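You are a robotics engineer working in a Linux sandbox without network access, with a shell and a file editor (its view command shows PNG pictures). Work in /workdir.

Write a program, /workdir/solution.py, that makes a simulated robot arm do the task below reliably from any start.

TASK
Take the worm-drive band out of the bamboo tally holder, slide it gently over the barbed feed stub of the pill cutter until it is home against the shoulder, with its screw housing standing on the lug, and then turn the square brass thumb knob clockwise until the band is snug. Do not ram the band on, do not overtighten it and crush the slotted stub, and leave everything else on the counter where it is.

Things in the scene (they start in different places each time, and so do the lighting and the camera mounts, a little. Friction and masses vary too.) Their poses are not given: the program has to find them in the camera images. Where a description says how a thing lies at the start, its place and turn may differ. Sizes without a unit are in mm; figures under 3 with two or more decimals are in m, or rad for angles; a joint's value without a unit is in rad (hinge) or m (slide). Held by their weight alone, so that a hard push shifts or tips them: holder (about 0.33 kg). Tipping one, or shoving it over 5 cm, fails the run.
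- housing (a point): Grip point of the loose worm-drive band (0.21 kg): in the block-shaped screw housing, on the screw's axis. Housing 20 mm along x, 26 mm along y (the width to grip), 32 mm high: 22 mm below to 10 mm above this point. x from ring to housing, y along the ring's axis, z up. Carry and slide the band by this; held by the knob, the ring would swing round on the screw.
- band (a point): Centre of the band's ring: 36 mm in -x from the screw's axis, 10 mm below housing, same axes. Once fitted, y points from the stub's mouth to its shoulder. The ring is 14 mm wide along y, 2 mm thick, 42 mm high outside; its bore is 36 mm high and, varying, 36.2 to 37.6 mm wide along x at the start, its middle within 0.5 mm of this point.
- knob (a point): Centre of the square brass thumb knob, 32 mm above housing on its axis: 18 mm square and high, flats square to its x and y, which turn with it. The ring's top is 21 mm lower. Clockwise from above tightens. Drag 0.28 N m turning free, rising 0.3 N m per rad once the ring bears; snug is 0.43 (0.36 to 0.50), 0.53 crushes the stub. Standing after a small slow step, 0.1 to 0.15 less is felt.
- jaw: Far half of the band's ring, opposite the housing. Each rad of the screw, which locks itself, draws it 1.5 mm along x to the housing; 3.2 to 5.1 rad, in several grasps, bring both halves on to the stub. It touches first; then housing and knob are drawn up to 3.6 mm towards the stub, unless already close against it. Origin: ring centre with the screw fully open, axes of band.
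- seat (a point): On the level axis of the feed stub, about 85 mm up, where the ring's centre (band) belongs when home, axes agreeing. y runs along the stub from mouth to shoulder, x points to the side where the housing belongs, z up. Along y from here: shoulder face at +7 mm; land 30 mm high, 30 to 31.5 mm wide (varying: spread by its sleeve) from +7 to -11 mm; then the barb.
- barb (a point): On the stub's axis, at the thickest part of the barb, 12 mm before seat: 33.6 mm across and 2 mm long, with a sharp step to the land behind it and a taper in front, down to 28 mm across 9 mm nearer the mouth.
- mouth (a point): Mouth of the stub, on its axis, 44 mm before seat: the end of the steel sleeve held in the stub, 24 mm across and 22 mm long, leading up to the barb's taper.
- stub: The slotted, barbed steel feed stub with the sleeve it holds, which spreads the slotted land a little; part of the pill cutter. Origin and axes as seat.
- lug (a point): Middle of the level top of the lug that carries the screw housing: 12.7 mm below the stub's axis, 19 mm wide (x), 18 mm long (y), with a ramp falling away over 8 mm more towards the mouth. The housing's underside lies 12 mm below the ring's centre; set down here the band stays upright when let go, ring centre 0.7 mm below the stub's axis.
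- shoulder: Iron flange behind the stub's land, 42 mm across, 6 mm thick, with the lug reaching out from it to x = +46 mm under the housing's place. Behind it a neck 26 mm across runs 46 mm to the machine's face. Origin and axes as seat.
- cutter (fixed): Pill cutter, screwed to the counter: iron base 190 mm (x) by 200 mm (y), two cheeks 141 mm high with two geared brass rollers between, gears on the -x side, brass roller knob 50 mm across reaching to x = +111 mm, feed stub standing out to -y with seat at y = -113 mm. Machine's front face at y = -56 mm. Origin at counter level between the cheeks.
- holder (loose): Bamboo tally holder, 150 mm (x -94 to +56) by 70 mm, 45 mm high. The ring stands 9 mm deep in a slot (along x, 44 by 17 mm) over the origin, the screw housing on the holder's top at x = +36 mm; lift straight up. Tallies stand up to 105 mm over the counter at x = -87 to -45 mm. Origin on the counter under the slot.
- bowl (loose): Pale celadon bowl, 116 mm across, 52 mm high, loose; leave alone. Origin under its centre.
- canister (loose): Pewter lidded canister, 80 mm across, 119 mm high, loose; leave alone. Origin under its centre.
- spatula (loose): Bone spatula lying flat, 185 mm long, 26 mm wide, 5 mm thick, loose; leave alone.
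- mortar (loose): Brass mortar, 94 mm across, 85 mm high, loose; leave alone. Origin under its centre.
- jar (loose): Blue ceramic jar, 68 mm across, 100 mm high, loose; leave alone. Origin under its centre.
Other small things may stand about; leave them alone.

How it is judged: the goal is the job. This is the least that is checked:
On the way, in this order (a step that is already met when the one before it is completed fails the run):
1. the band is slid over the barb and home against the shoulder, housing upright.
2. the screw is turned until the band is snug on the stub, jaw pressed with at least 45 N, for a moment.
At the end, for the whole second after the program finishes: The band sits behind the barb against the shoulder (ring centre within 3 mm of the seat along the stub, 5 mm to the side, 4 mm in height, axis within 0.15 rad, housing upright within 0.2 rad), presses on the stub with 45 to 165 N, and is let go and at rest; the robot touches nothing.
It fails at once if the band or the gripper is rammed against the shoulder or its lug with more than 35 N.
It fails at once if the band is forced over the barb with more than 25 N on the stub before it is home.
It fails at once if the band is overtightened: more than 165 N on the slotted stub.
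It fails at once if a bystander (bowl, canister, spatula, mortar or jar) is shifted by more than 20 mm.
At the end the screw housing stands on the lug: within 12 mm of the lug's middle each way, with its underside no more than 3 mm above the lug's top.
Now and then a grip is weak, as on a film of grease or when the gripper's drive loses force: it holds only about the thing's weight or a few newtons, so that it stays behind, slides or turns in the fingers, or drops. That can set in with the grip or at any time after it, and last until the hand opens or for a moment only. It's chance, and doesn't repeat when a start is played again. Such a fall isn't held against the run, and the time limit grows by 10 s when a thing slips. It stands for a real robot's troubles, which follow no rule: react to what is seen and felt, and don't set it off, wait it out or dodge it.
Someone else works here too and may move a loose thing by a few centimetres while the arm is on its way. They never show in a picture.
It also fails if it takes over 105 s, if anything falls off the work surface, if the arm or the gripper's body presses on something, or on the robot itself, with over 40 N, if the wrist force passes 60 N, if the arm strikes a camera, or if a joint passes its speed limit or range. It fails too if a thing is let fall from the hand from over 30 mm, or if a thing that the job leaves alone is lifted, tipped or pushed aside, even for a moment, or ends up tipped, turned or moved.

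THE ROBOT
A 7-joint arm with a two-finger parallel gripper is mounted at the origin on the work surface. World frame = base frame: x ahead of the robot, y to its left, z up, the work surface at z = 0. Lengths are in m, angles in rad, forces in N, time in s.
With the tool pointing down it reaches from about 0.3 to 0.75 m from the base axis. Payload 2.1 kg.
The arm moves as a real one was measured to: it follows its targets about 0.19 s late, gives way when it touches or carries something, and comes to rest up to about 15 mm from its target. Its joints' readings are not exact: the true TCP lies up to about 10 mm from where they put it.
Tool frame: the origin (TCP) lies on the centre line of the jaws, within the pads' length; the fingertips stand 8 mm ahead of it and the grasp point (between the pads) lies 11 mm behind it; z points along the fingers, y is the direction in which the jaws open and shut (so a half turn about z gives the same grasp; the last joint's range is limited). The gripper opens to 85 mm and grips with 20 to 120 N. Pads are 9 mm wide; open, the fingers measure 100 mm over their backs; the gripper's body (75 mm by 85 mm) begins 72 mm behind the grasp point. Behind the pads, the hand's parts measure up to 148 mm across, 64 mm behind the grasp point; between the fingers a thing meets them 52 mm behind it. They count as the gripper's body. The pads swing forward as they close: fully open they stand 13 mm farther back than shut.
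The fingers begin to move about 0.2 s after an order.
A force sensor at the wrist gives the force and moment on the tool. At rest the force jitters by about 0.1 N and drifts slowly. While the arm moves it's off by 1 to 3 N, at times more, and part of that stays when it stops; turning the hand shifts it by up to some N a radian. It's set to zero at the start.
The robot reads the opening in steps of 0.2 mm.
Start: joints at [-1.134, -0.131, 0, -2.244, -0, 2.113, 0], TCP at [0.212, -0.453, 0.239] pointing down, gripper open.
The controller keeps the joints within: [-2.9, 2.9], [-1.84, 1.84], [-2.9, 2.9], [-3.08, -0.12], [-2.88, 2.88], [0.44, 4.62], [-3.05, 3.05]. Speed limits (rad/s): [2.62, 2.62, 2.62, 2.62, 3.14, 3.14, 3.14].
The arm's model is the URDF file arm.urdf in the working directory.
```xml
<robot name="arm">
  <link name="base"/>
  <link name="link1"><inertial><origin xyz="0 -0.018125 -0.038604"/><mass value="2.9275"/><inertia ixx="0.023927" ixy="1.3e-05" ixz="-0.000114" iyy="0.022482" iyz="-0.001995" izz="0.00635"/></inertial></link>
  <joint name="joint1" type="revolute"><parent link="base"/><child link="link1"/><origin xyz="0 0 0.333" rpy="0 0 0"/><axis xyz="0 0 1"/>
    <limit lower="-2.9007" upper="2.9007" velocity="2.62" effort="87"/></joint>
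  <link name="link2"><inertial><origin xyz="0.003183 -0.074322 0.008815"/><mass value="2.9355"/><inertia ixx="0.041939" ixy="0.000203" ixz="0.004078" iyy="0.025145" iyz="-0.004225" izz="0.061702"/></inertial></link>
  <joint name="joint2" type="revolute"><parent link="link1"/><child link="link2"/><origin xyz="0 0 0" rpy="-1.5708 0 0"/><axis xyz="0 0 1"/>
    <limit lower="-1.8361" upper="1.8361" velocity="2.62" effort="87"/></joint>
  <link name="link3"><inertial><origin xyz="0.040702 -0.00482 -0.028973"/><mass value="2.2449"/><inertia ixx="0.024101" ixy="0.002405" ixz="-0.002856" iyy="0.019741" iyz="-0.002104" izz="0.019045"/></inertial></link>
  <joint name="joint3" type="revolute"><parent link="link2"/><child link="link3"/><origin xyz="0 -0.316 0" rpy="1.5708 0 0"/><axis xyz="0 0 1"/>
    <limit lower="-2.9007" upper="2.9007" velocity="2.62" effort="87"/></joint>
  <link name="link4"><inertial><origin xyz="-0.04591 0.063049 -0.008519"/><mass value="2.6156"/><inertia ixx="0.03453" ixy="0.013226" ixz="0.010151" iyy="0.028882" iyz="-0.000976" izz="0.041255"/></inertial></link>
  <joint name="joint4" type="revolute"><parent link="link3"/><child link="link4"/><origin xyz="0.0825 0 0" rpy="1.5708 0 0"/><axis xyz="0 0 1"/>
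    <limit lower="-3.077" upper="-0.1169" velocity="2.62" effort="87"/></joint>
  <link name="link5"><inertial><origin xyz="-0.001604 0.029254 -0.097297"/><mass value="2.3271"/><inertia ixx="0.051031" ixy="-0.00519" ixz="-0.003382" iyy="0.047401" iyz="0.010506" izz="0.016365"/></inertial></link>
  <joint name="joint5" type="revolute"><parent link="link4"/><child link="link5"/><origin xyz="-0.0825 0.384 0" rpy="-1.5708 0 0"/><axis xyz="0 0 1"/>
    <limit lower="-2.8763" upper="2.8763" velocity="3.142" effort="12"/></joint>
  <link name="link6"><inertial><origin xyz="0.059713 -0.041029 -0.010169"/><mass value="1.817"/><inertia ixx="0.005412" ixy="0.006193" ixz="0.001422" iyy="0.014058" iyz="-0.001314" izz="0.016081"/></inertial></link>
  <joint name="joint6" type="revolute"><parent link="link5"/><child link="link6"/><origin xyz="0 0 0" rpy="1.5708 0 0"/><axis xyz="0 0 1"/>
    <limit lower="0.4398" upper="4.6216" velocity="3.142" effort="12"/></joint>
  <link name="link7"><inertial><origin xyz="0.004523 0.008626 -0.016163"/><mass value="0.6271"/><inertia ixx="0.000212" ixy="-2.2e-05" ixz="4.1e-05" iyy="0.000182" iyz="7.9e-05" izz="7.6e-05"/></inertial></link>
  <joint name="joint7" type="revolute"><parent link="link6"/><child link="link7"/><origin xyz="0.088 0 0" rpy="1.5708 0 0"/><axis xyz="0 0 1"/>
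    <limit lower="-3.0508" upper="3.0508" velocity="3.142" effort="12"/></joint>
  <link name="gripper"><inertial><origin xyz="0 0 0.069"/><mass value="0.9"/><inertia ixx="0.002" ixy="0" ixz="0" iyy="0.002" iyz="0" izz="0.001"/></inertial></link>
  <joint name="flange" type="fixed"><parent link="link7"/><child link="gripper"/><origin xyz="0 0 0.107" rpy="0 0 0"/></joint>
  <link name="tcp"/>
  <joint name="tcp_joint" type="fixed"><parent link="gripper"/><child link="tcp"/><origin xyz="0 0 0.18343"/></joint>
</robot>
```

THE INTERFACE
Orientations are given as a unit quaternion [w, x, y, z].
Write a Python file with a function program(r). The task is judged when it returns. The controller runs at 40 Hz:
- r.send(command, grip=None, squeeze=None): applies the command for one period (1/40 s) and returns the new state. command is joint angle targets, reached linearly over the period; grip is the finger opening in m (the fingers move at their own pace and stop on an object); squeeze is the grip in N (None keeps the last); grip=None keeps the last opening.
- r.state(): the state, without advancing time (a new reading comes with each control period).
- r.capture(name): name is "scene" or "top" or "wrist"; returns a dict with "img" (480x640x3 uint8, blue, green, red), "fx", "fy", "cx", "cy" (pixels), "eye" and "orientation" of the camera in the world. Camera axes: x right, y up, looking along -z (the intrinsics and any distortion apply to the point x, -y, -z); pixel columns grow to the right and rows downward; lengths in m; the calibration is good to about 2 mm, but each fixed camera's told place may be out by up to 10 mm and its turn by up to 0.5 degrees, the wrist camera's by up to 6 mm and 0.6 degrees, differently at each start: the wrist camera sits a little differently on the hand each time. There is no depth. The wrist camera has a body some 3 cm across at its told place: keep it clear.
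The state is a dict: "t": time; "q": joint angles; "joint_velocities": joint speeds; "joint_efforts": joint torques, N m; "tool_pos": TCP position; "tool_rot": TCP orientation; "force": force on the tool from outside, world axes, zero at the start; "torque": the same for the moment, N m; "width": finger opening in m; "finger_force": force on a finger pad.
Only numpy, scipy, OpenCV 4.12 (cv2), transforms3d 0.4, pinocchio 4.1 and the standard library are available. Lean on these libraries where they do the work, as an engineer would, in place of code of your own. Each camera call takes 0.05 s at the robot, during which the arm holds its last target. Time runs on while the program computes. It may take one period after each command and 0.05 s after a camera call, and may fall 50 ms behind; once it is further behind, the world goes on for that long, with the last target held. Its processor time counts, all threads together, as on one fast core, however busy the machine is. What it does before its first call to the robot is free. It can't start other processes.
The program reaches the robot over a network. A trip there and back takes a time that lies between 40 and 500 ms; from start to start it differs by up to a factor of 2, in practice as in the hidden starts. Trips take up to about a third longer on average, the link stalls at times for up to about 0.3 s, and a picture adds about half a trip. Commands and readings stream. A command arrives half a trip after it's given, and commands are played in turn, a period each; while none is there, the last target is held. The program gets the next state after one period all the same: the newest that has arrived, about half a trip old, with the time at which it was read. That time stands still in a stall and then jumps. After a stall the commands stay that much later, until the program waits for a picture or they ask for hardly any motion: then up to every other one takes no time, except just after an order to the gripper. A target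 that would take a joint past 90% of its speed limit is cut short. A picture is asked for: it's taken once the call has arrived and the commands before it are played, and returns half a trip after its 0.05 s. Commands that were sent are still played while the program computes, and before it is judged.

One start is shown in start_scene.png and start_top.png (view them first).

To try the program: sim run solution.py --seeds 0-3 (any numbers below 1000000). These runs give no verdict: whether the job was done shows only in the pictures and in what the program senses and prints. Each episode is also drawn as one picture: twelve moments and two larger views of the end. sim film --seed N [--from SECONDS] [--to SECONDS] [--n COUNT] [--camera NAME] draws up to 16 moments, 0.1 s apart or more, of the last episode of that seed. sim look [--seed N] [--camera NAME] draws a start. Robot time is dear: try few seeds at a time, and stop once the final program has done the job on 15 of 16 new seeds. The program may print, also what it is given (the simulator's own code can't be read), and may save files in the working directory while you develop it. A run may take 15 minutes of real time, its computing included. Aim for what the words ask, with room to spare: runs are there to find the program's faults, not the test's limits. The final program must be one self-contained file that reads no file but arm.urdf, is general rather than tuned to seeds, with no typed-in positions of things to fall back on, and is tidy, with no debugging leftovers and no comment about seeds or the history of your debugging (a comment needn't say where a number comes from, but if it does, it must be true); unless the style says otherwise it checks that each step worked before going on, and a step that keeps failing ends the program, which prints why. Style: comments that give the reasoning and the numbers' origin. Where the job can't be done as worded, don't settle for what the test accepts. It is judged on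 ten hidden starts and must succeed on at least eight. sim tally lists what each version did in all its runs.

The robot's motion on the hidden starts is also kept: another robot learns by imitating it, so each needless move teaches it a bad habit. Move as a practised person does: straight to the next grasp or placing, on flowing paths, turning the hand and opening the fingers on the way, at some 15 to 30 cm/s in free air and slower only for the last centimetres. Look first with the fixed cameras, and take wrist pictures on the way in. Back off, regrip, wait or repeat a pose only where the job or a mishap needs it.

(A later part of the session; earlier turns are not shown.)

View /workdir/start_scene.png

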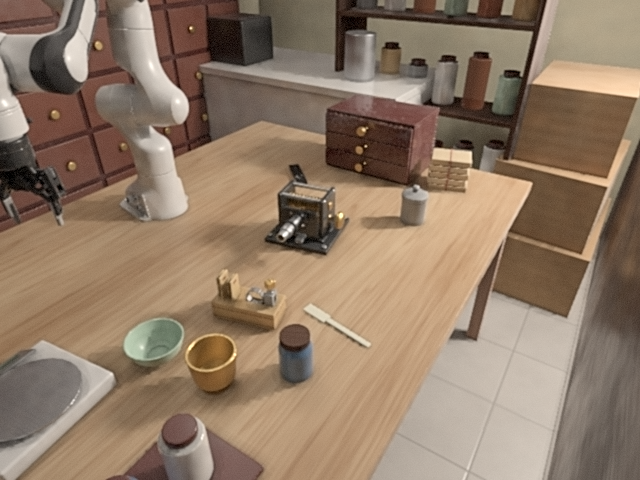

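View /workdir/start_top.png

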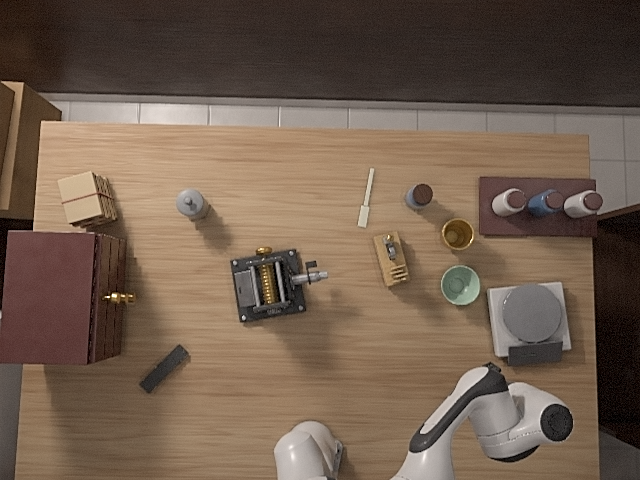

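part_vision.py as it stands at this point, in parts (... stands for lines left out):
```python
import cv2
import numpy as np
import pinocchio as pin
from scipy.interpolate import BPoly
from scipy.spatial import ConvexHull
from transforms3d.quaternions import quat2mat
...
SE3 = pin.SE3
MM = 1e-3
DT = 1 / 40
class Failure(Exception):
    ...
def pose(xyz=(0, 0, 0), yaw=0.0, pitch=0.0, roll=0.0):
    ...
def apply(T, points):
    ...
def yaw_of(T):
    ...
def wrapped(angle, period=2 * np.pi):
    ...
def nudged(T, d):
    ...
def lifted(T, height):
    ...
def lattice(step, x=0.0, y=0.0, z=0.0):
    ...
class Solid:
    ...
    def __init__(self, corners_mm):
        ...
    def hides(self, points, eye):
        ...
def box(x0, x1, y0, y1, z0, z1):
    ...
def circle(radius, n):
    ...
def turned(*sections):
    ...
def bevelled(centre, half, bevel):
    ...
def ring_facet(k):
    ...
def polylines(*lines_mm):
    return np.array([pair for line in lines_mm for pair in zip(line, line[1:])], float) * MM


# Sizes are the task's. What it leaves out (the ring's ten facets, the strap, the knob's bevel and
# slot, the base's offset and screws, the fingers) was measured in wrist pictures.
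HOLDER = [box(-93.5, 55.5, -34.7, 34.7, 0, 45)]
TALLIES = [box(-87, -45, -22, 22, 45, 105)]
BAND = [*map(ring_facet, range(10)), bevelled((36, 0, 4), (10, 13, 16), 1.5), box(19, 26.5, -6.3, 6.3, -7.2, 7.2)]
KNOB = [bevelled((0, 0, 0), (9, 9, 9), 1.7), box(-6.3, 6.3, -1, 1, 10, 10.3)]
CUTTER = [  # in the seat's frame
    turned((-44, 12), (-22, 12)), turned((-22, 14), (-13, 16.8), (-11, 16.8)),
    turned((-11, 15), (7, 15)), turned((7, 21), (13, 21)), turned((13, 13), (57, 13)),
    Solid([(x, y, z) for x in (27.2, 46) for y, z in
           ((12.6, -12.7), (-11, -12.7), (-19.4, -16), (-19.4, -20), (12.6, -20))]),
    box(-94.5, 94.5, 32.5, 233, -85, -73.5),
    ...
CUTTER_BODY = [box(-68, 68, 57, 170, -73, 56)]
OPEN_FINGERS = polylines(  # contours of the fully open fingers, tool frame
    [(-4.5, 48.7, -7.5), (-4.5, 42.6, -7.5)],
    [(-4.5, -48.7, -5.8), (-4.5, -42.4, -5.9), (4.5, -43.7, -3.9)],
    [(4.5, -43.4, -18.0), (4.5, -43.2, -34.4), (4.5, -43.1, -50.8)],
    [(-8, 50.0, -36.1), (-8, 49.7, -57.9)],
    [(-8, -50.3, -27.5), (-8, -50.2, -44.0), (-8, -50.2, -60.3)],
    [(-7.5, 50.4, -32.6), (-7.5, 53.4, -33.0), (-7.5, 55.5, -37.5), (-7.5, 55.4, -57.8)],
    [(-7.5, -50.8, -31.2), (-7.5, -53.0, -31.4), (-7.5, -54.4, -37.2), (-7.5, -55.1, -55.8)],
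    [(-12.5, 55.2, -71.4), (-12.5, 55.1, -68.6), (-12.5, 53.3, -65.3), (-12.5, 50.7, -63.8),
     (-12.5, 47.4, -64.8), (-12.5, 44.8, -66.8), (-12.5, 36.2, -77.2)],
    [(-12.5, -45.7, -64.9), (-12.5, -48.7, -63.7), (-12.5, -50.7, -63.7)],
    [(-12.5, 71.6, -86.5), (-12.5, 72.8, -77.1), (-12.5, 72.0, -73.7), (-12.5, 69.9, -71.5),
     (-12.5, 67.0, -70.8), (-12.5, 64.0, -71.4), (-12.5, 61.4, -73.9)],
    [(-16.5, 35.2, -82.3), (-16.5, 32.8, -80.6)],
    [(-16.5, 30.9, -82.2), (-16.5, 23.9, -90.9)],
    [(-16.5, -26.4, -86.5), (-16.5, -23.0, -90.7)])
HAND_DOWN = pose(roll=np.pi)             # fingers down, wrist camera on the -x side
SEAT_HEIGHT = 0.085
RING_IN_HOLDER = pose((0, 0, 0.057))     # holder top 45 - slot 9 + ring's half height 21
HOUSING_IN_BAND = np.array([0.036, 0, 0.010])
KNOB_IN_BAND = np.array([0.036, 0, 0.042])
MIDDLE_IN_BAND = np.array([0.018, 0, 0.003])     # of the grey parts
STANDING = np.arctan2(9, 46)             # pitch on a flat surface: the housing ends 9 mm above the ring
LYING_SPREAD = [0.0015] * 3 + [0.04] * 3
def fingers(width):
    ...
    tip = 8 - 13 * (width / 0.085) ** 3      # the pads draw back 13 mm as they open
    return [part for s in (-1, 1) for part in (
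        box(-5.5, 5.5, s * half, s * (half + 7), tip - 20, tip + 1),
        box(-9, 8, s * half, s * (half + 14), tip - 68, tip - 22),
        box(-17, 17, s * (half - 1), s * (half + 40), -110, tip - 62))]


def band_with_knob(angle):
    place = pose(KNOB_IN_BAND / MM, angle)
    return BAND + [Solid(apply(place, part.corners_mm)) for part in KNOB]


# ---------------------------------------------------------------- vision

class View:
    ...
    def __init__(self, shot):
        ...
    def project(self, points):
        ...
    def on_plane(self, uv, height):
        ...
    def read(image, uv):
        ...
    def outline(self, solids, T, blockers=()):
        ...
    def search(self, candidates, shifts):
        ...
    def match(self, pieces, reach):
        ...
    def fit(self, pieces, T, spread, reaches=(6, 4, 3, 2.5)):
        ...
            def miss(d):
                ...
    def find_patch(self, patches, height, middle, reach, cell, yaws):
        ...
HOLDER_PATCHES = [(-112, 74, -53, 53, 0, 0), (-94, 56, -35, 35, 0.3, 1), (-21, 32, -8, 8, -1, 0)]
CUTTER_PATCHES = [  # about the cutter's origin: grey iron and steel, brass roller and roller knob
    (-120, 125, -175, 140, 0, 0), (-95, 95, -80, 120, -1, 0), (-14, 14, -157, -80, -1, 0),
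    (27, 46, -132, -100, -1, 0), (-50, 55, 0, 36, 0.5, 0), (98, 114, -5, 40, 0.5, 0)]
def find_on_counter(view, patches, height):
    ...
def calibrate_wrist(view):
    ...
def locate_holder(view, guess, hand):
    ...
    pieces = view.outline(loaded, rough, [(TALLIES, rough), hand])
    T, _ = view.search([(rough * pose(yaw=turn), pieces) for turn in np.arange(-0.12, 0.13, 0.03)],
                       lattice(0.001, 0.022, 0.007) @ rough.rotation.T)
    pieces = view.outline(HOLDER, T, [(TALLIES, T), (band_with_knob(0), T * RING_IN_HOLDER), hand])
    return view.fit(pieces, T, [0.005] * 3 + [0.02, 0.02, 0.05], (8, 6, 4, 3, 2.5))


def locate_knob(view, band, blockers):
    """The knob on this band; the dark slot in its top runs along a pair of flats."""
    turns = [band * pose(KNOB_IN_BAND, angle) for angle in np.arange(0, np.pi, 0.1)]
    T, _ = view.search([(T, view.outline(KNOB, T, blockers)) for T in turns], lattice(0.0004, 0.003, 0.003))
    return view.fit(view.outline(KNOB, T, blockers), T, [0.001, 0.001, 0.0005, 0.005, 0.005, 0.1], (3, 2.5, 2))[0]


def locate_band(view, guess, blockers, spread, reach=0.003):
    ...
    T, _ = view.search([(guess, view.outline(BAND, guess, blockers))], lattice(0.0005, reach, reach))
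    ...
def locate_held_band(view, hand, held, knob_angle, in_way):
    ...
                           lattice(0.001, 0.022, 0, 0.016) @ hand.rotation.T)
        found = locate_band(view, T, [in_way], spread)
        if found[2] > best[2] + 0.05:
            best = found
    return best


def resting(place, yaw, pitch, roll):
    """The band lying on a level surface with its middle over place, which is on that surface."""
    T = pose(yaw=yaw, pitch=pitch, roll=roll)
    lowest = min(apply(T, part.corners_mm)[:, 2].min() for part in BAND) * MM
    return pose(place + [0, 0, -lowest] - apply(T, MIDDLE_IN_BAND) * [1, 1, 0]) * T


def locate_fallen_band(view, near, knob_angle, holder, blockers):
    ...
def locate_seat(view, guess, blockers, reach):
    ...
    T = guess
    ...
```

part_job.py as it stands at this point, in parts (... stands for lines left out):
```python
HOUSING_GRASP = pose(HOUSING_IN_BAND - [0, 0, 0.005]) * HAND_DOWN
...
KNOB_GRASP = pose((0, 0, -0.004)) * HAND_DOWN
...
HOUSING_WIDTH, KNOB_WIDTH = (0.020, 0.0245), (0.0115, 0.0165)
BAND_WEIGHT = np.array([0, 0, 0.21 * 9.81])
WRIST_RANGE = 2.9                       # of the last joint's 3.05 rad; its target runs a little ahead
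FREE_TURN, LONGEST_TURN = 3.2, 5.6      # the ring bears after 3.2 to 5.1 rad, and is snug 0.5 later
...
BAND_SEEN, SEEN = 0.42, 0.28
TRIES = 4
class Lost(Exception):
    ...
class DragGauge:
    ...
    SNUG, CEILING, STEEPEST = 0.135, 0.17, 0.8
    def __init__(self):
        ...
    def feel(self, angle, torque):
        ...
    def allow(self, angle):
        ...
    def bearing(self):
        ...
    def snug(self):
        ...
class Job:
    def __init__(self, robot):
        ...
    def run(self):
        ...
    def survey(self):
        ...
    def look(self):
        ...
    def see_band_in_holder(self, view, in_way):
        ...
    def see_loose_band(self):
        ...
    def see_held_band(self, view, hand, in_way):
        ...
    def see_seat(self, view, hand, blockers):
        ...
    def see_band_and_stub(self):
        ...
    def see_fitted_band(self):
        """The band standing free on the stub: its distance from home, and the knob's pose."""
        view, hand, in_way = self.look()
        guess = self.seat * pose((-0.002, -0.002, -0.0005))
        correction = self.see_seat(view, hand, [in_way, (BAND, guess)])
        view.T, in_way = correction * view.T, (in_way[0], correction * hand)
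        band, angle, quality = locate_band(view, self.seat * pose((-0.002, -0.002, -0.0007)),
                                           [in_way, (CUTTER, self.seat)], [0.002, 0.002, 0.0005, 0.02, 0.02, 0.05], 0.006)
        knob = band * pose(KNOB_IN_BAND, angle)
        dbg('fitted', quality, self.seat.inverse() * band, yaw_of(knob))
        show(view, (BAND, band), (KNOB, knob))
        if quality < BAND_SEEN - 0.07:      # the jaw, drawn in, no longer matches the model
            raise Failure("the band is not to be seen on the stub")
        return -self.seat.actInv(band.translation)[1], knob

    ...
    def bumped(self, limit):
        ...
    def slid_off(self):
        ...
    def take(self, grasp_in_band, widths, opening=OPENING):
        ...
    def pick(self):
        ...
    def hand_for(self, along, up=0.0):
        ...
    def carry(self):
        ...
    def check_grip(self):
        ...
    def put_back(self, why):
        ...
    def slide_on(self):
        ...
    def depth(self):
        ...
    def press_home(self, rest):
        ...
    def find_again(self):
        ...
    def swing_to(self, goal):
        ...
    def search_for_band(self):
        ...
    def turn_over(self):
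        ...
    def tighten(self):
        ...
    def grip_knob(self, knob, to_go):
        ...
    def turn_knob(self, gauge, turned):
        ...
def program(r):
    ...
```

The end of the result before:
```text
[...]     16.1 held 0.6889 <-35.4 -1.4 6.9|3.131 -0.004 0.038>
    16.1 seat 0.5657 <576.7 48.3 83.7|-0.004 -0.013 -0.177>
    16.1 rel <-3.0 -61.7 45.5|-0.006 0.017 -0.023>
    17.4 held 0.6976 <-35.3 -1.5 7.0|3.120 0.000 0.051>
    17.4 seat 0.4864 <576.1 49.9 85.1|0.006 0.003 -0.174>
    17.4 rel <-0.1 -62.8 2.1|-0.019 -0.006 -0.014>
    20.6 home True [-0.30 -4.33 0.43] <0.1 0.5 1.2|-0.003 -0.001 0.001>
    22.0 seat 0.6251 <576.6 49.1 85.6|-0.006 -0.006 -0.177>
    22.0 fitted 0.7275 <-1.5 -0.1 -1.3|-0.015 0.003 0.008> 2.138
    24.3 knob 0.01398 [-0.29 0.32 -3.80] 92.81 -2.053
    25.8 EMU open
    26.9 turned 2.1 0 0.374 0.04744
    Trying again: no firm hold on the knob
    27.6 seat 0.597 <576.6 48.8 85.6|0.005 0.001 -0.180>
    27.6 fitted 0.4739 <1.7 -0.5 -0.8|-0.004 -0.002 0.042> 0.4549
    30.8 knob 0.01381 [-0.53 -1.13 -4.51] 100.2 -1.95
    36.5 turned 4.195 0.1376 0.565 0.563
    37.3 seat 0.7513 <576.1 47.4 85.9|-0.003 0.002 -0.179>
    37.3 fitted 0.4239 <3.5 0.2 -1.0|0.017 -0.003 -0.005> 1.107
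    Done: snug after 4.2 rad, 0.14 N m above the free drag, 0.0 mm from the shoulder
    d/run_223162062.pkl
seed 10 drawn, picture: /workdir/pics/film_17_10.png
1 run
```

```bash
cd /workdir && cat shows.py; python3 shows.py d/run_223162062.pkl; cat tq.py; python3 tq.py d/run_223162062.pkl d/run_223082122.pkl d/run_223032983.pkl
```

View /workdir/m1.png

View /workdir/m2.png

```text
import sys,pickle
from part_vision import *; from dbg import *
ims=[]
for f in sys.argv[1:]:
  L=pickle.load(open(f,'rb')); by={}
  for i,T,things in L['shows']: by.setdefault(i,(T,[]))[1].extend(things)
  for i,(T,things) in by.items():
    v=View(L['shots'][i]); v.img=L['shots'][i]['img']; v.T=SE3(T); th=[([Solid(c) for c in m],SE3(P)) for m,P in things]
    im=overlay(v,[apply(P,v.outline(m,P,th)) for m,P in th],2,(190,90,320,380)); ims.append(im if len(sys.argv)<3 else cv2.resize(im,None,fx=.5,fy=.5,interpolation=cv2.INTER_AREA))
grid(ims,3 if len(sys.argv)<3 else 6,'m1.png')
import pickle,sys,numpy as np,cv2
from transforms3d.quaternions import quat2mat
im=np.full((300*((len(sys.argv))//2),1800,3),255,np.uint8)
for k,f in enumerate(sys.argv[1:]):
    L=pickle.load(open(f,'rb')); ox,oy=900*(k%2),300*(k//2)
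    for v in (0,.1,.2,.28,.36,.43,.5,.53): cv2.line(im,(ox,int(oy+290-v*480)),(ox+890,int(oy+290-v*480)),(210,210,210)); cv2.putText(im,str(v),(ox,int(oy+290-v*480)),0,.4,(0,0,0))
    t0=next(s['t'] for c,s,g in L['steps'] if 0.011<s['width']<.017 and s['finger_force']>50)
    for c,s,g in L['steps']:
        if s['t']>t0-.5:
            x=int(ox+30+(s['t']-t0+.5)*60); tz=-quat2mat(s['tool_rot'])[:,2]@s['torque']
            if x<ox+900: cv2.circle(im,(x,int(oy+290-tz*480)),1,(255,0,0),-1); cv2.circle(im,(x,int(oy+290-s['joint_velocities'][6]*80)),1,(0,0,255),-1); cv2.circle(im,(x,int(oy+150-s['q'][6]*45)),1,(0,160,0),-1)
cv2.imwrite('m2.png',im)
```

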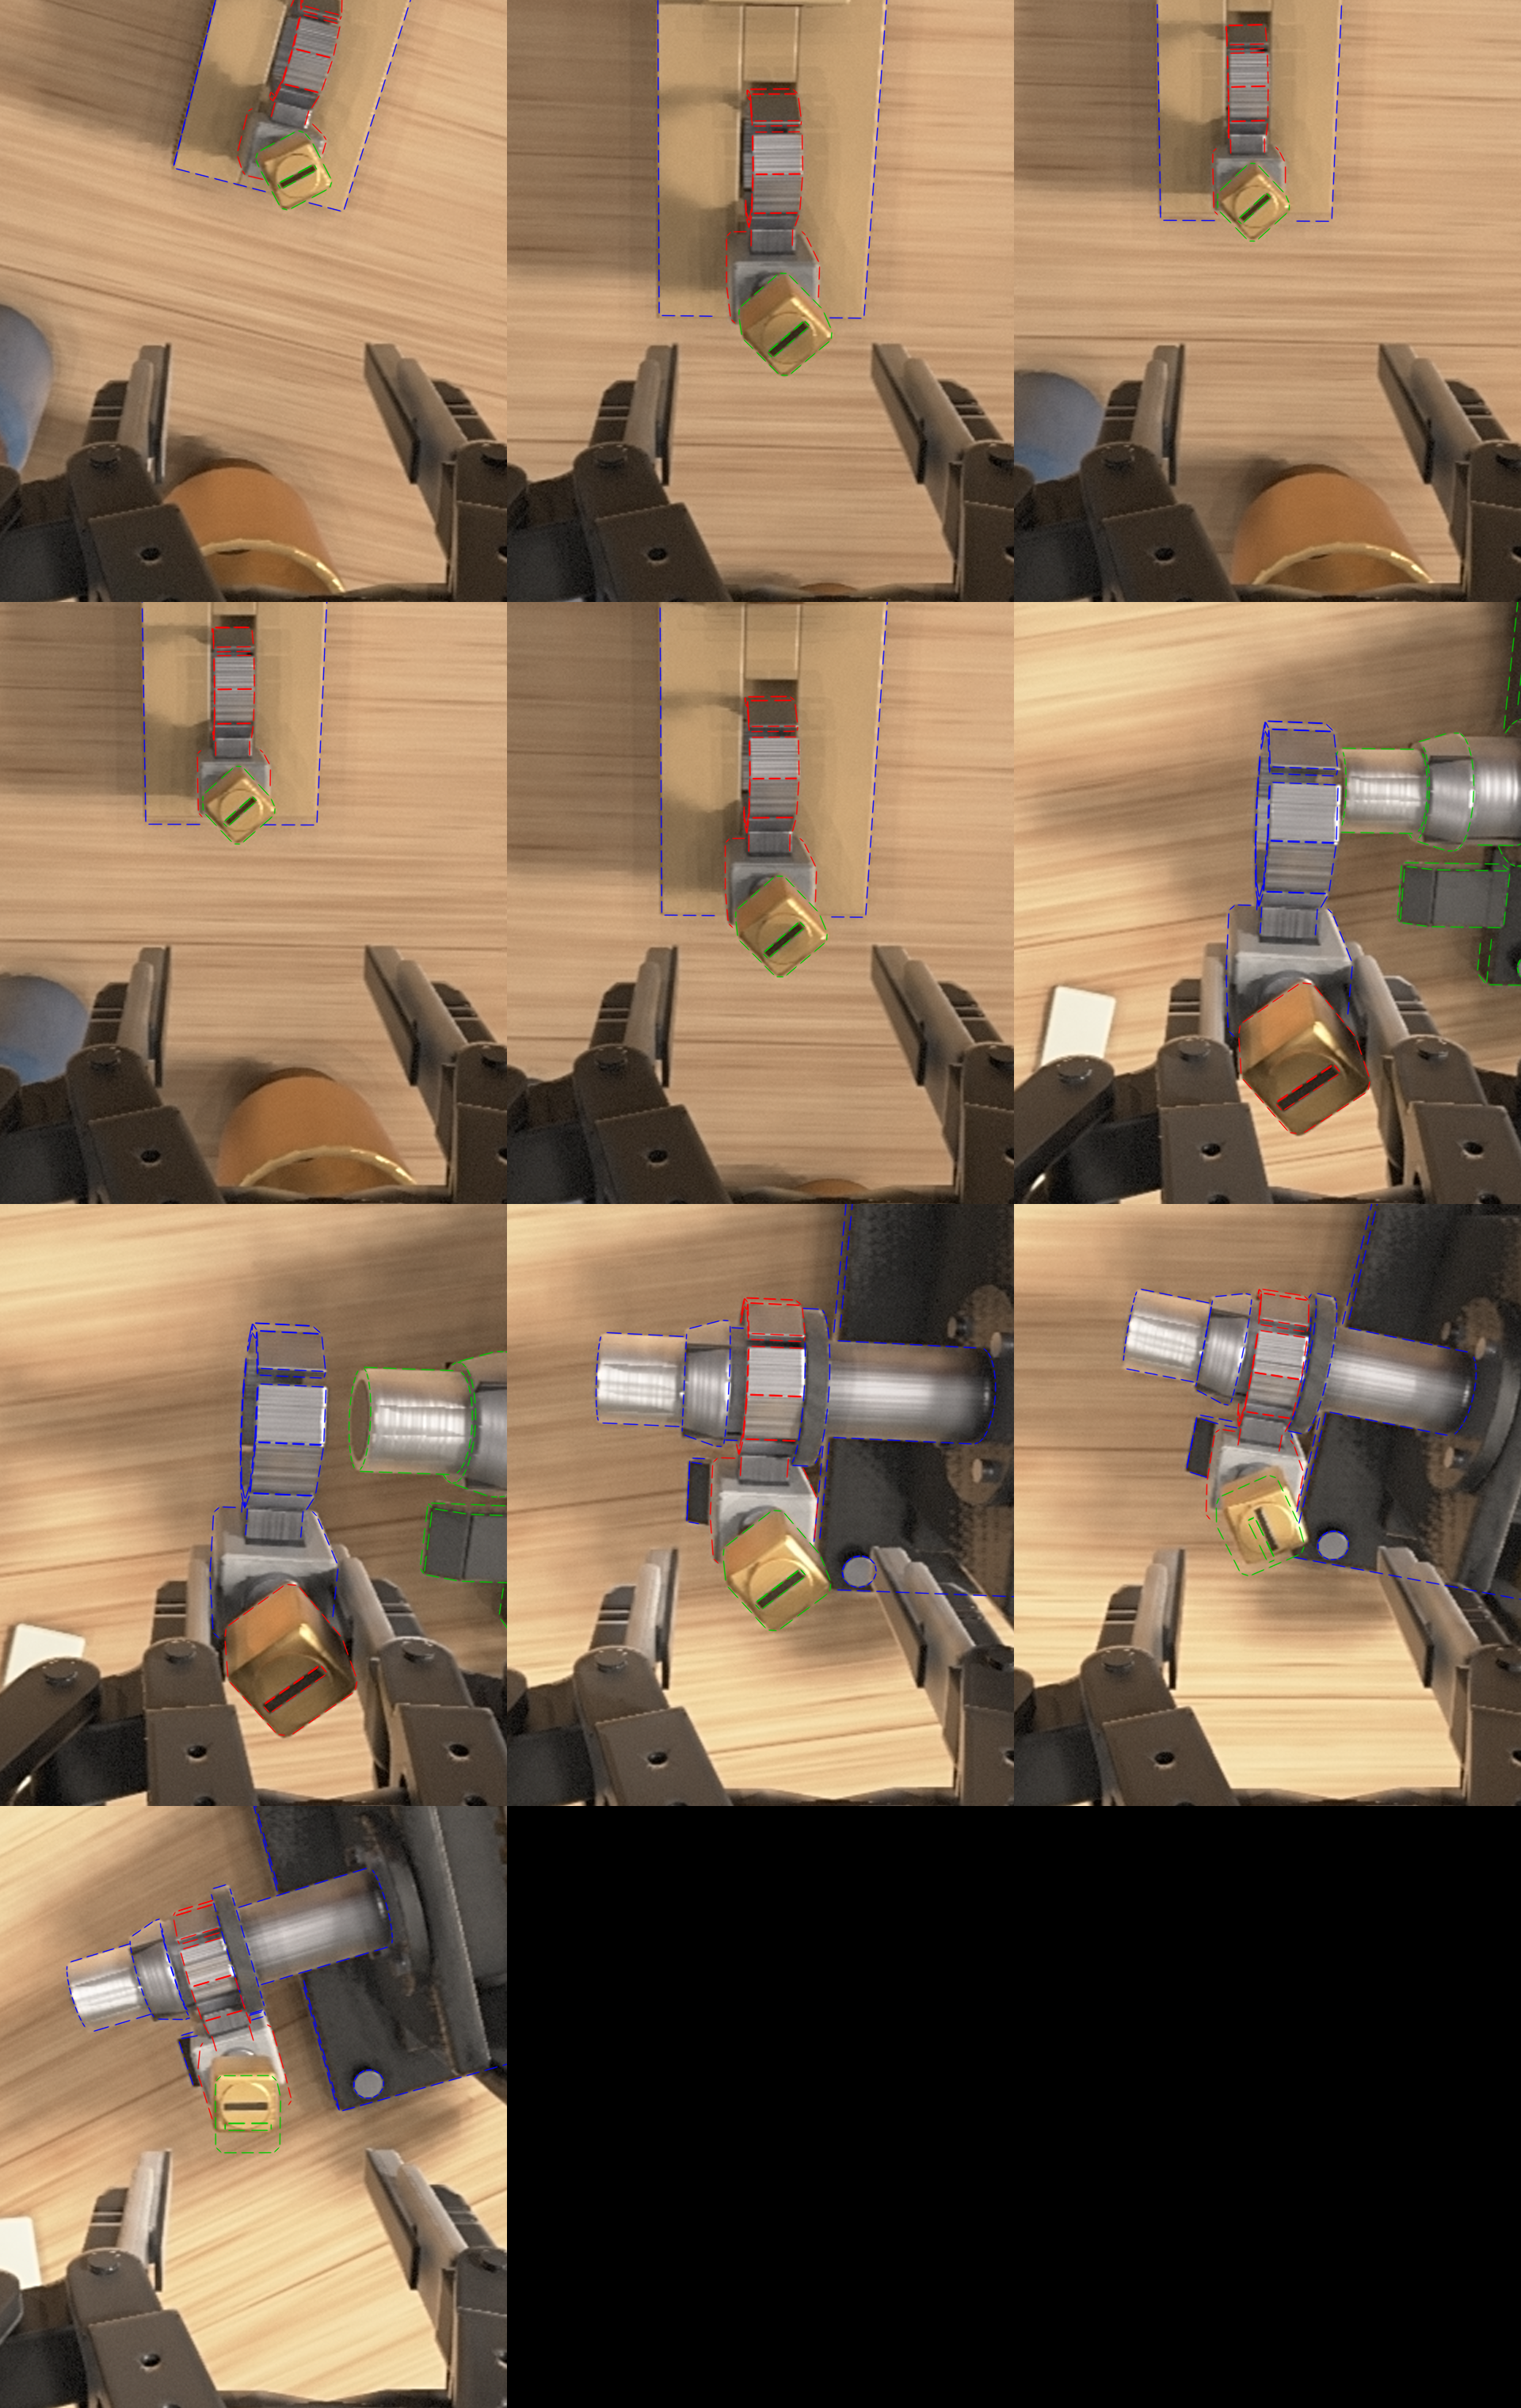

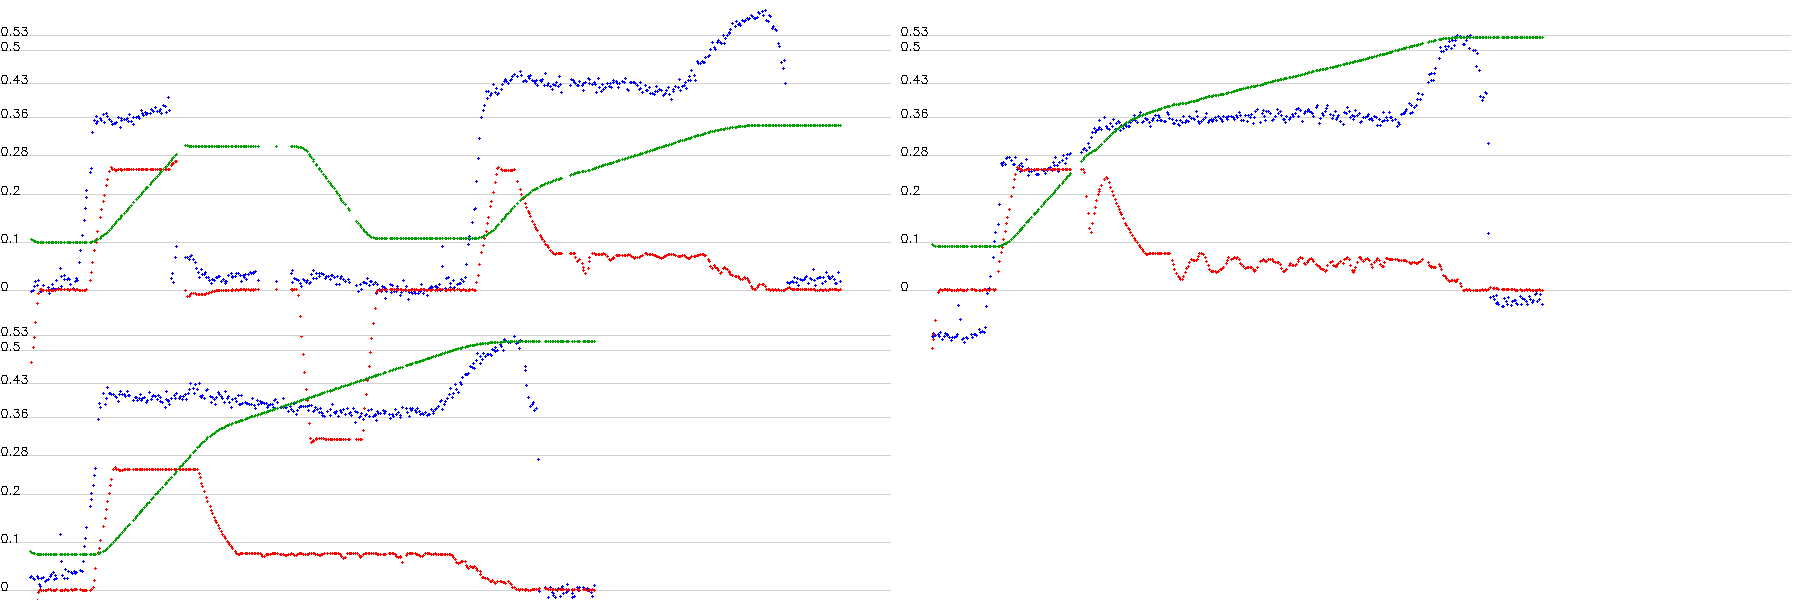

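```bash
cd /workdir && cat > ta.py <<'EOF'
import pickle,sys,numpy as np,cv2
from transforms3d.quaternions import quat2mat
n=len(sys.argv)-1
im=np.full((400*((n+2)//3),1800,3),255,np.uint8)
for k,f in enumerate(sys.argv[1:]):
    L=pickle.load(open(f,'rb')); ox,oy=600*(k%3),400*(k//3)
    S=[s for c,s,g in L['steps'] if 0.011<s['width']<.017 and s['finger_force']>50 and s['joint_velocities'][6]>0.02]
    qe=S[-1]['q'][6]; S=[s for s in S if qe-1.4<s['q'][6] and s['t']>S[-1]['t']-6]
    tz=np.array([-quat2mat(s['tool_rot'])[:,2]@s['torque'] for s in S]); e=np.array([s['joint_efforts'][6] for s in S]); q=np.array([s['q'][6] for s in S])-qe
    m=(q>-1)&(q<-.6)
    print(f,'free tz %.3f effort %.3f'%(np.median(tz[m]),np.median(e[m])),'end tz %.3f effort %.3f'%(tz[-8:].mean(),e[-8:].mean()))
    for v in np.arange(0,.26,.05): cv2.line(im,(ox,int(oy+330-v*1200)),(ox+590,int(oy+330-v*1200)),(210,210,210)); cv2.putText(im,'%.2f'%v,(ox,int(oy+330-v*1200)),0,.4,(0,0,0))
    for v in np.arange(0,1.4,.1): cv2.line(im,(int(ox+580-v*400),oy),(int(ox+580-v*400),oy+390),(230,230,230))
    for a,t,ee in zip(q,tz,e):
        x=int(ox+580+a*400); cv2.circle(im,(x,int(oy+330-(t-np.median(tz[m]))*1200)),2,(255,0,0),-1); cv2.circle(im,(x,int(oy+330-(ee-np.median(e[m]))*1200)),2,(0,0,255),-1)
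cv2.imwrite('m2.png',im)
EOF
python3 ta.py d/run_223162062.pkl d/run_223082122.pkl d/run_223032983.pkl $(ls -t d/run_*.pkl | sed -n 4,9p)
```

View /workdir/m2.png

```text
d/run_223162062.pkl free tz 0.429 effort 0.717 end tz 0.575 effort 0.851
d/run_223082122.pkl free tz 0.365 effort 0.700 end tz 0.520 effort 0.864
d/run_223032983.pkl free tz 0.367 effort 0.700 end tz 0.519 effort 0.828
d/run_222642812.pkl free tz 0.345 effort 0.704 end tz 0.491 effort 0.831
d/run_222638117.pkl free tz 0.338 effort 0.699 end tz 0.493 effort 0.793
d/run_222613667.pkl free tz 0.343 effort 0.690 end tz 0.506 effort 0.858
d/run_222611749.pkl free tz 0.347 effort 0.696 end tz 0.498 effort 0.842
d/run_222606283.pkl free tz 0.352 effort 0.699 end tz 0.499 effort 0.842
d/run_222602673.pkl free tz 0.371 effort 0.704 end tz 0.507 effort 0.844
```

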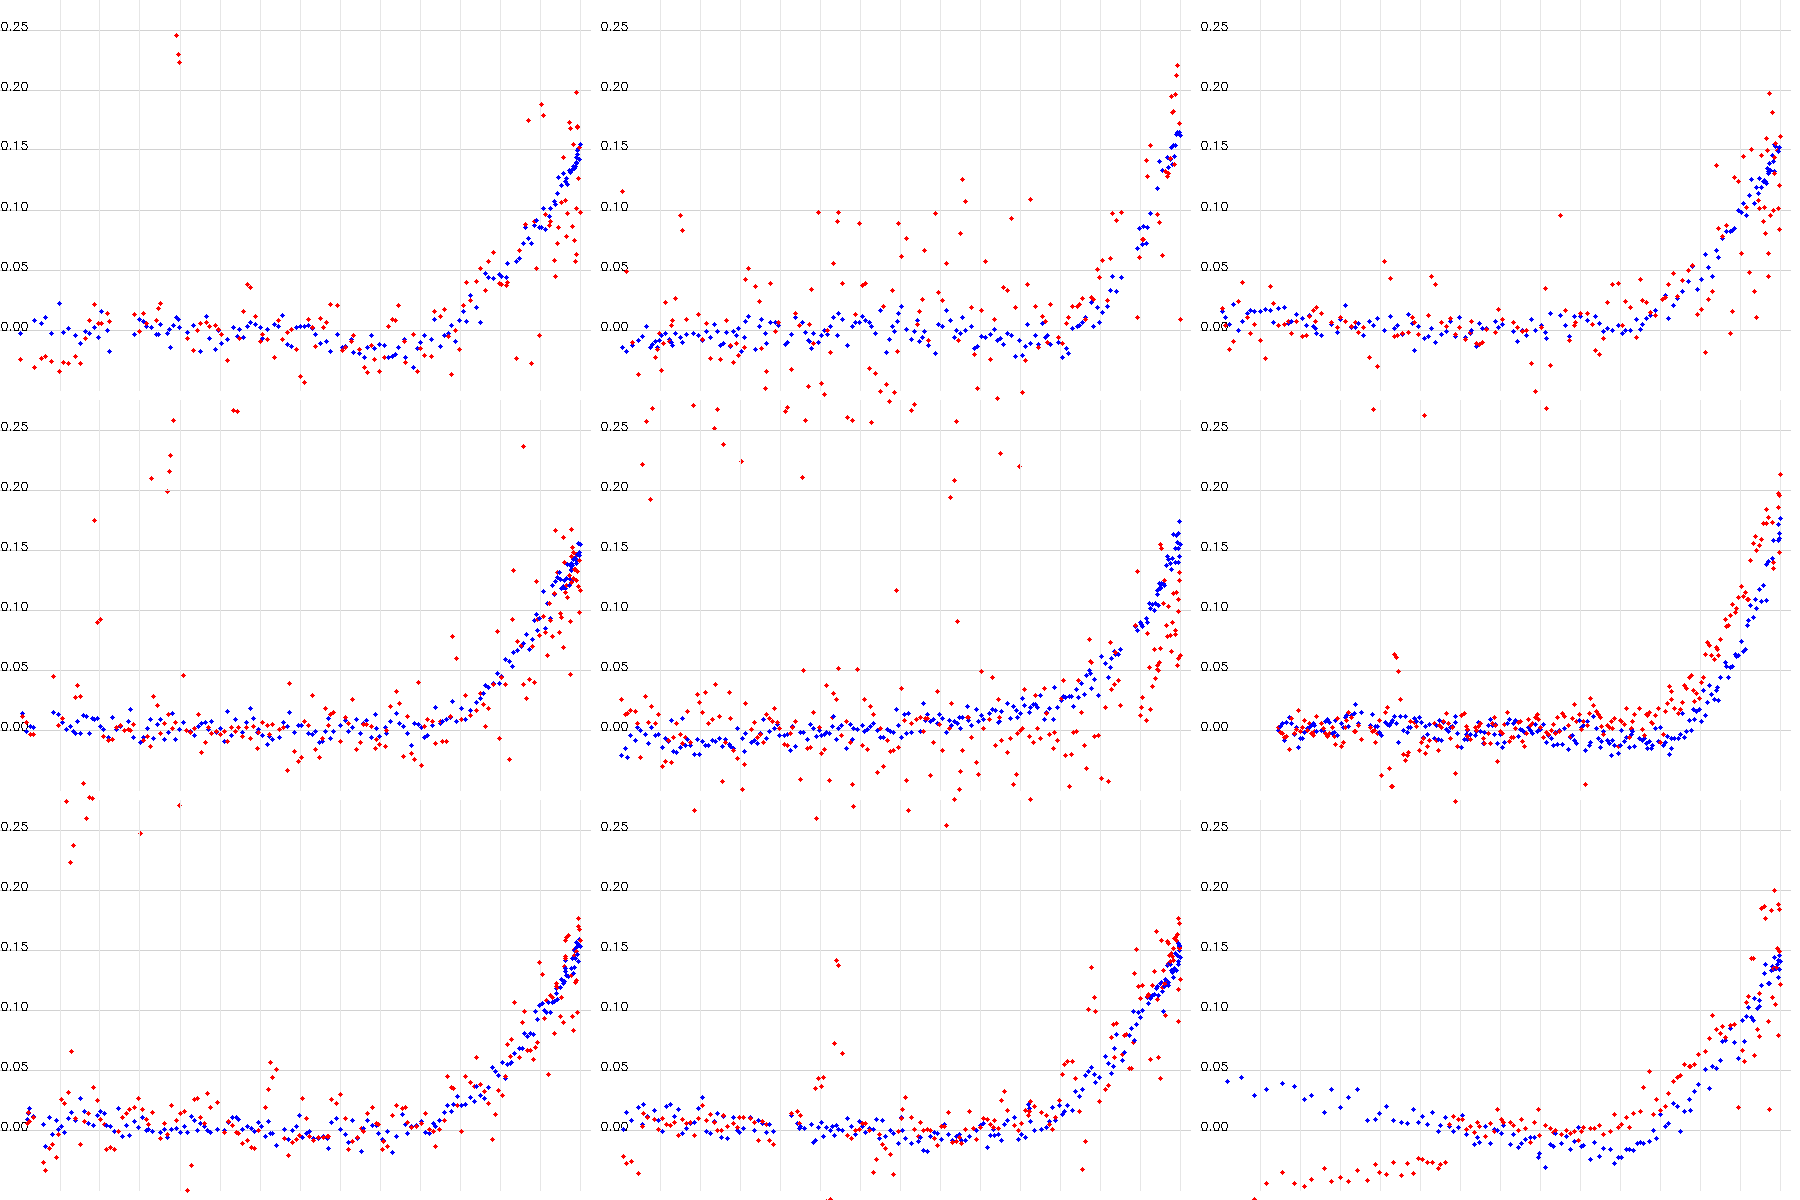

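```bash
cd /workdir && python3 - <<'EOF'
import re
s=open('part_vision.py').read()
s=s.replace('''BAND = [*map(ring_facet, range(10)), bevelled((36, 0, 4), (10, 13, 16), 1.5), box(19, 26.5, -6.3, 6.3, -7.2, 7.2)]
''','''NEAR_HALF = [*map(ring_facet, (0, 1, 2, 3, 7, 8, 9)), box(19, 26.5, -6.3, 6.3, -7.2, 7.2),
             bevelled((36, 0, 4), (10, 13, 16), 1.5)]      # ring, strap and housing: all but the jaw
BAND = NEAR_HALF + [*map(ring_facet, (4, 5, 6))]
''')
s=s.replace('''def band_with_knob(angle):
    place = pose(KNOB_IN_BAND / MM, angle)
    return BAND + [''','''def band_with_knob(angle, parts=BAND):
    place = pose(KNOB_IN_BAND / MM, angle)
    return parts + [''')
s=s.replace('''def locate_knob(view, band, blockers):''','''def locate_knob(view, band, blockers, reach=0.003):''')
s=s.replace('''for T in turns], lattice(0.0004, 0.003, 0.003))''','''for T in turns], lattice(0.0004, reach, reach))''')
s=s.replace('''def resting(''','''def locate_fitted_band(view, seat, in_way):
    """The band on the stub. The jaw moves as the screw turns, so the knob leads and the jaw is left out."""
    blockers = [in_way, (CUTTER, seat)]
    guess = seat * pose((-0.002, -0.002, -0.0007))
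    knob = guess.inverse() * locate_knob(view, guess, blockers, 0.006)
    T, solids = guess * pose(knob.translation - KNOB_IN_BAND), band_with_knob(yaw_of(knob), NEAR_HALF)
    for reaches in ((5, 4, 3), (3, 2.5)):
        T, quality = view.fit(view.outline(solids, T, blockers), T, [0.002, 0.002, 0.0005, 0.02, 0.02, 0.05], reaches)
    return T, locate_knob(view, T, blockers), quality


def resting(''')
open('part_vision.py','w').write(s)
s=open('part_job.py').read()
a=s.index("        guess = self.seat * pose((-0.002, -0.002, -0.0005))"); b=s.index("        return -self.seat.actInv(band.translation)[1], knob")
s=s[:a]+'''        correction = self.see_seat(view, hand, [in_way, (BAND, self.seat)])
        view.T = correction * view.T
        band, knob, quality = locate_fitted_band(view, self.seat, (in_way[0], correction * hand))
        dbg('fitted', quality, self.seat.inverse() * band, yaw_of(knob))
        show(view, (BAND, band), (KNOB, knob))
        if quality < BAND_SEEN:
            raise Failure("the band is not to be seen on the stub")
'''+s[b:]
open('part_job.py','w').write(s)
EOF
cat > t4.py <<'EOF'
import sys,pickle,time
from part_vision import *
for f in sys.argv[1:]:
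  L=pickle.load(open(f,'rb')); by={}
  for i,T,things in L.get('shows',[]): by.setdefault(i,[]).append((T,things))
  for i,e in by.items():
    if len(e)==2 and len(e[0][1])==1 and len(e[1][1])==2:
      v=View(L['shots'][i]); v.T=SE3(e[0][0]); seat=SE3(e[0][1][0][1]); st=L['shots'][i]['state']
      hand=SE3(quat2mat(st['tool_rot']),np.array(st['tool_pos']))
      t=time.process_time(); b,k,q=locate_fitted_band(v,seat,(fingers(st['width']),hand))
      print(f[-8:],i,'q %.2f'%q,(seat.actInv(b.translation)*1e3).round(1),pin.log3((seat.inverse()*b).rotation).round(3),'knob',(b.actInv(k.translation)*1e3).round(1),'%.2f was %.2f'%(yaw_of(k),yaw_of(SE3(e[1][1][1][1]))),'%.2fs'%(time.process_time()-t))
EOF
python3 t4.py $(ls -t d/run_*.pkl | head -12)
```

```text
2062.pkl 9 q 0.76 [-1.7 -0.  -1.2] [-0.012  0.006  0.006] knob [35.9  0.1 41.9] 2.13 was 2.14 0.15s
2062.pkl 10 q 0.75 [-2.2 -1.  -0.7] [-0.024  0.022  0.043] knob [36.1  0.1 41.9] 0.39 was 0.45 0.14s
2062.pkl 11 q 0.69 [-3.4 -0.2 -0.7] [-0.01   0.021 -0.005] knob [36.1  0.  41.9] 1.12 was 1.11 0.13s
2122.pkl 6 q 0.74 [-2.2 -0.2 -1.1] [-0.025  0.009  0.007] knob [36.1 -0.  41.9] 2.37 was 2.38 0.15s
2122.pkl 7 q 0.84 [-4.2 -0.3 -0.8] [-0.009 -0.002 -0.011] knob [36.  -0.  41.9] 0.90 was 0.88 0.14s
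2983.pkl 6 q 0.77 [-1.4 -0.5 -0.9] [-0.016  0.015  0.016] knob [36.2  0.  41.9] 2.62 was 2.63 0.14s
2983.pkl 7 q 0.74 [-4.   0.  -0.8] [-0.015  0.01  -0.021] knob [36. -0. 42.] 1.05 was 1.03 0.13s
2812.pkl 6 q 0.72 [ 1.2 -0.4 -0.7] [-0.013  0.002  0.007] knob [36.1 -0.  42. ] 2.57 was 2.58 0.15s
2812.pkl 7 q 0.63 [-4.  -0.4 -0.9] [-0.007  0.018 -0.016] knob [36. -0. 42.] 1.31 was 1.29 0.13s
8117.pkl 6 q 0.77 [ 1.1 -0.3 -0.8] [-0.017  0.004 -0.001] knob [36.1  0.  41.9] 2.91 was 2.91 0.15s
8117.pkl 7 q 0.74 [-4.  -0.7 -0.8] [-0.011  0.011 -0.004] knob [36. -0. 42.] 1.22 was 1.21 0.13s
3667.pkl 6 q 0.73 [-1.5 -0.1 -1. ] [-0.026  0.008  0.004] knob [36.   0.  41.9] 2.37 was 2.37 0.14s
3667.pkl 7 q 0.77 [-4.  -2.5 -0.8] [-0.014  0.014  0.001] knob [36.  -0.  41.9] 0.90 was 0.91 0.13s
1749.pkl 8 q 0.81 [ 0.9 -0.5 -0.8] [-0.017  0.     0.012] knob [36.1  0.  41.9] 2.61 was 2.62 0.14s
1749.pkl 9 q 0.71 [-4.   0.3 -0.9] [-0.016  0.018 -0.025] knob [36. -0. 42.] 1.05 was 1.07 0.13s
6283.pkl 6 q 0.80 [-1.6 -0.3 -0.3] [-0.02   0.021  0.008] knob [36.2 -0.  41.9] 2.51 was 2.53 0.15s
6283.pkl 7 q 0.63 [-3.8 -0.6 -0.8] [-0.008  0.004 -0.01 ] knob [36.  -0.  41.9] 1.42 was 1.40 0.13s
2673.pkl 6 q 0.74 [-0.3 -0.1 -1.2] [-0.015  0.015  0.013] knob [36.   0.  41.9] 2.29 was 2.30 0.14s
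2673.pkl 7 q 0.70 [-3.8 -0.4 -0.8] [-0.009  0.019 -0.011] knob [36.1 -0.1 41.9] 1.69 was 1.69 0.13s
7826.pkl 7 q 0.86 [-1.3 -0.6 -0.4] [-0.027  0.017  0.02 ] knob [36.1  0.  42. ] 2.40 was 2.41 0.14s
7826.pkl 8 q 0.72 [-3.9 -0.5 -0.6] [-0.006  0.019 -0.01 ] knob [36.  0. 42.] 1.07 was 1.07 0.13s
7649.pkl 6 q 0.75 [ 1.5 -0.1 -0.8] [-0.02   0.    -0.005] knob [36.5 -0.1 42. ] 2.97 was 2.96 0.15s
7649.pkl 7 q 0.62 [-3.7 -0.8 -0.8] [-0.005  0.008  0.003] knob [36.  -0.  41.9] 1.81 was 1.81 0.14s
7248.pkl 6 q 0.76 [-1.7  0.1 -1.6] [-0.012 -0.005 -0.003] knob [35.9  0.2 41.9] 2.32 was 2.32 0.14s
7248.pkl 7 q 0.67 [-3.5 -0.5 -1. ] [-0.014  0.008 -0.008] knob [36.  -0.  41.9] 1.85 was 1.84 0.13s
```

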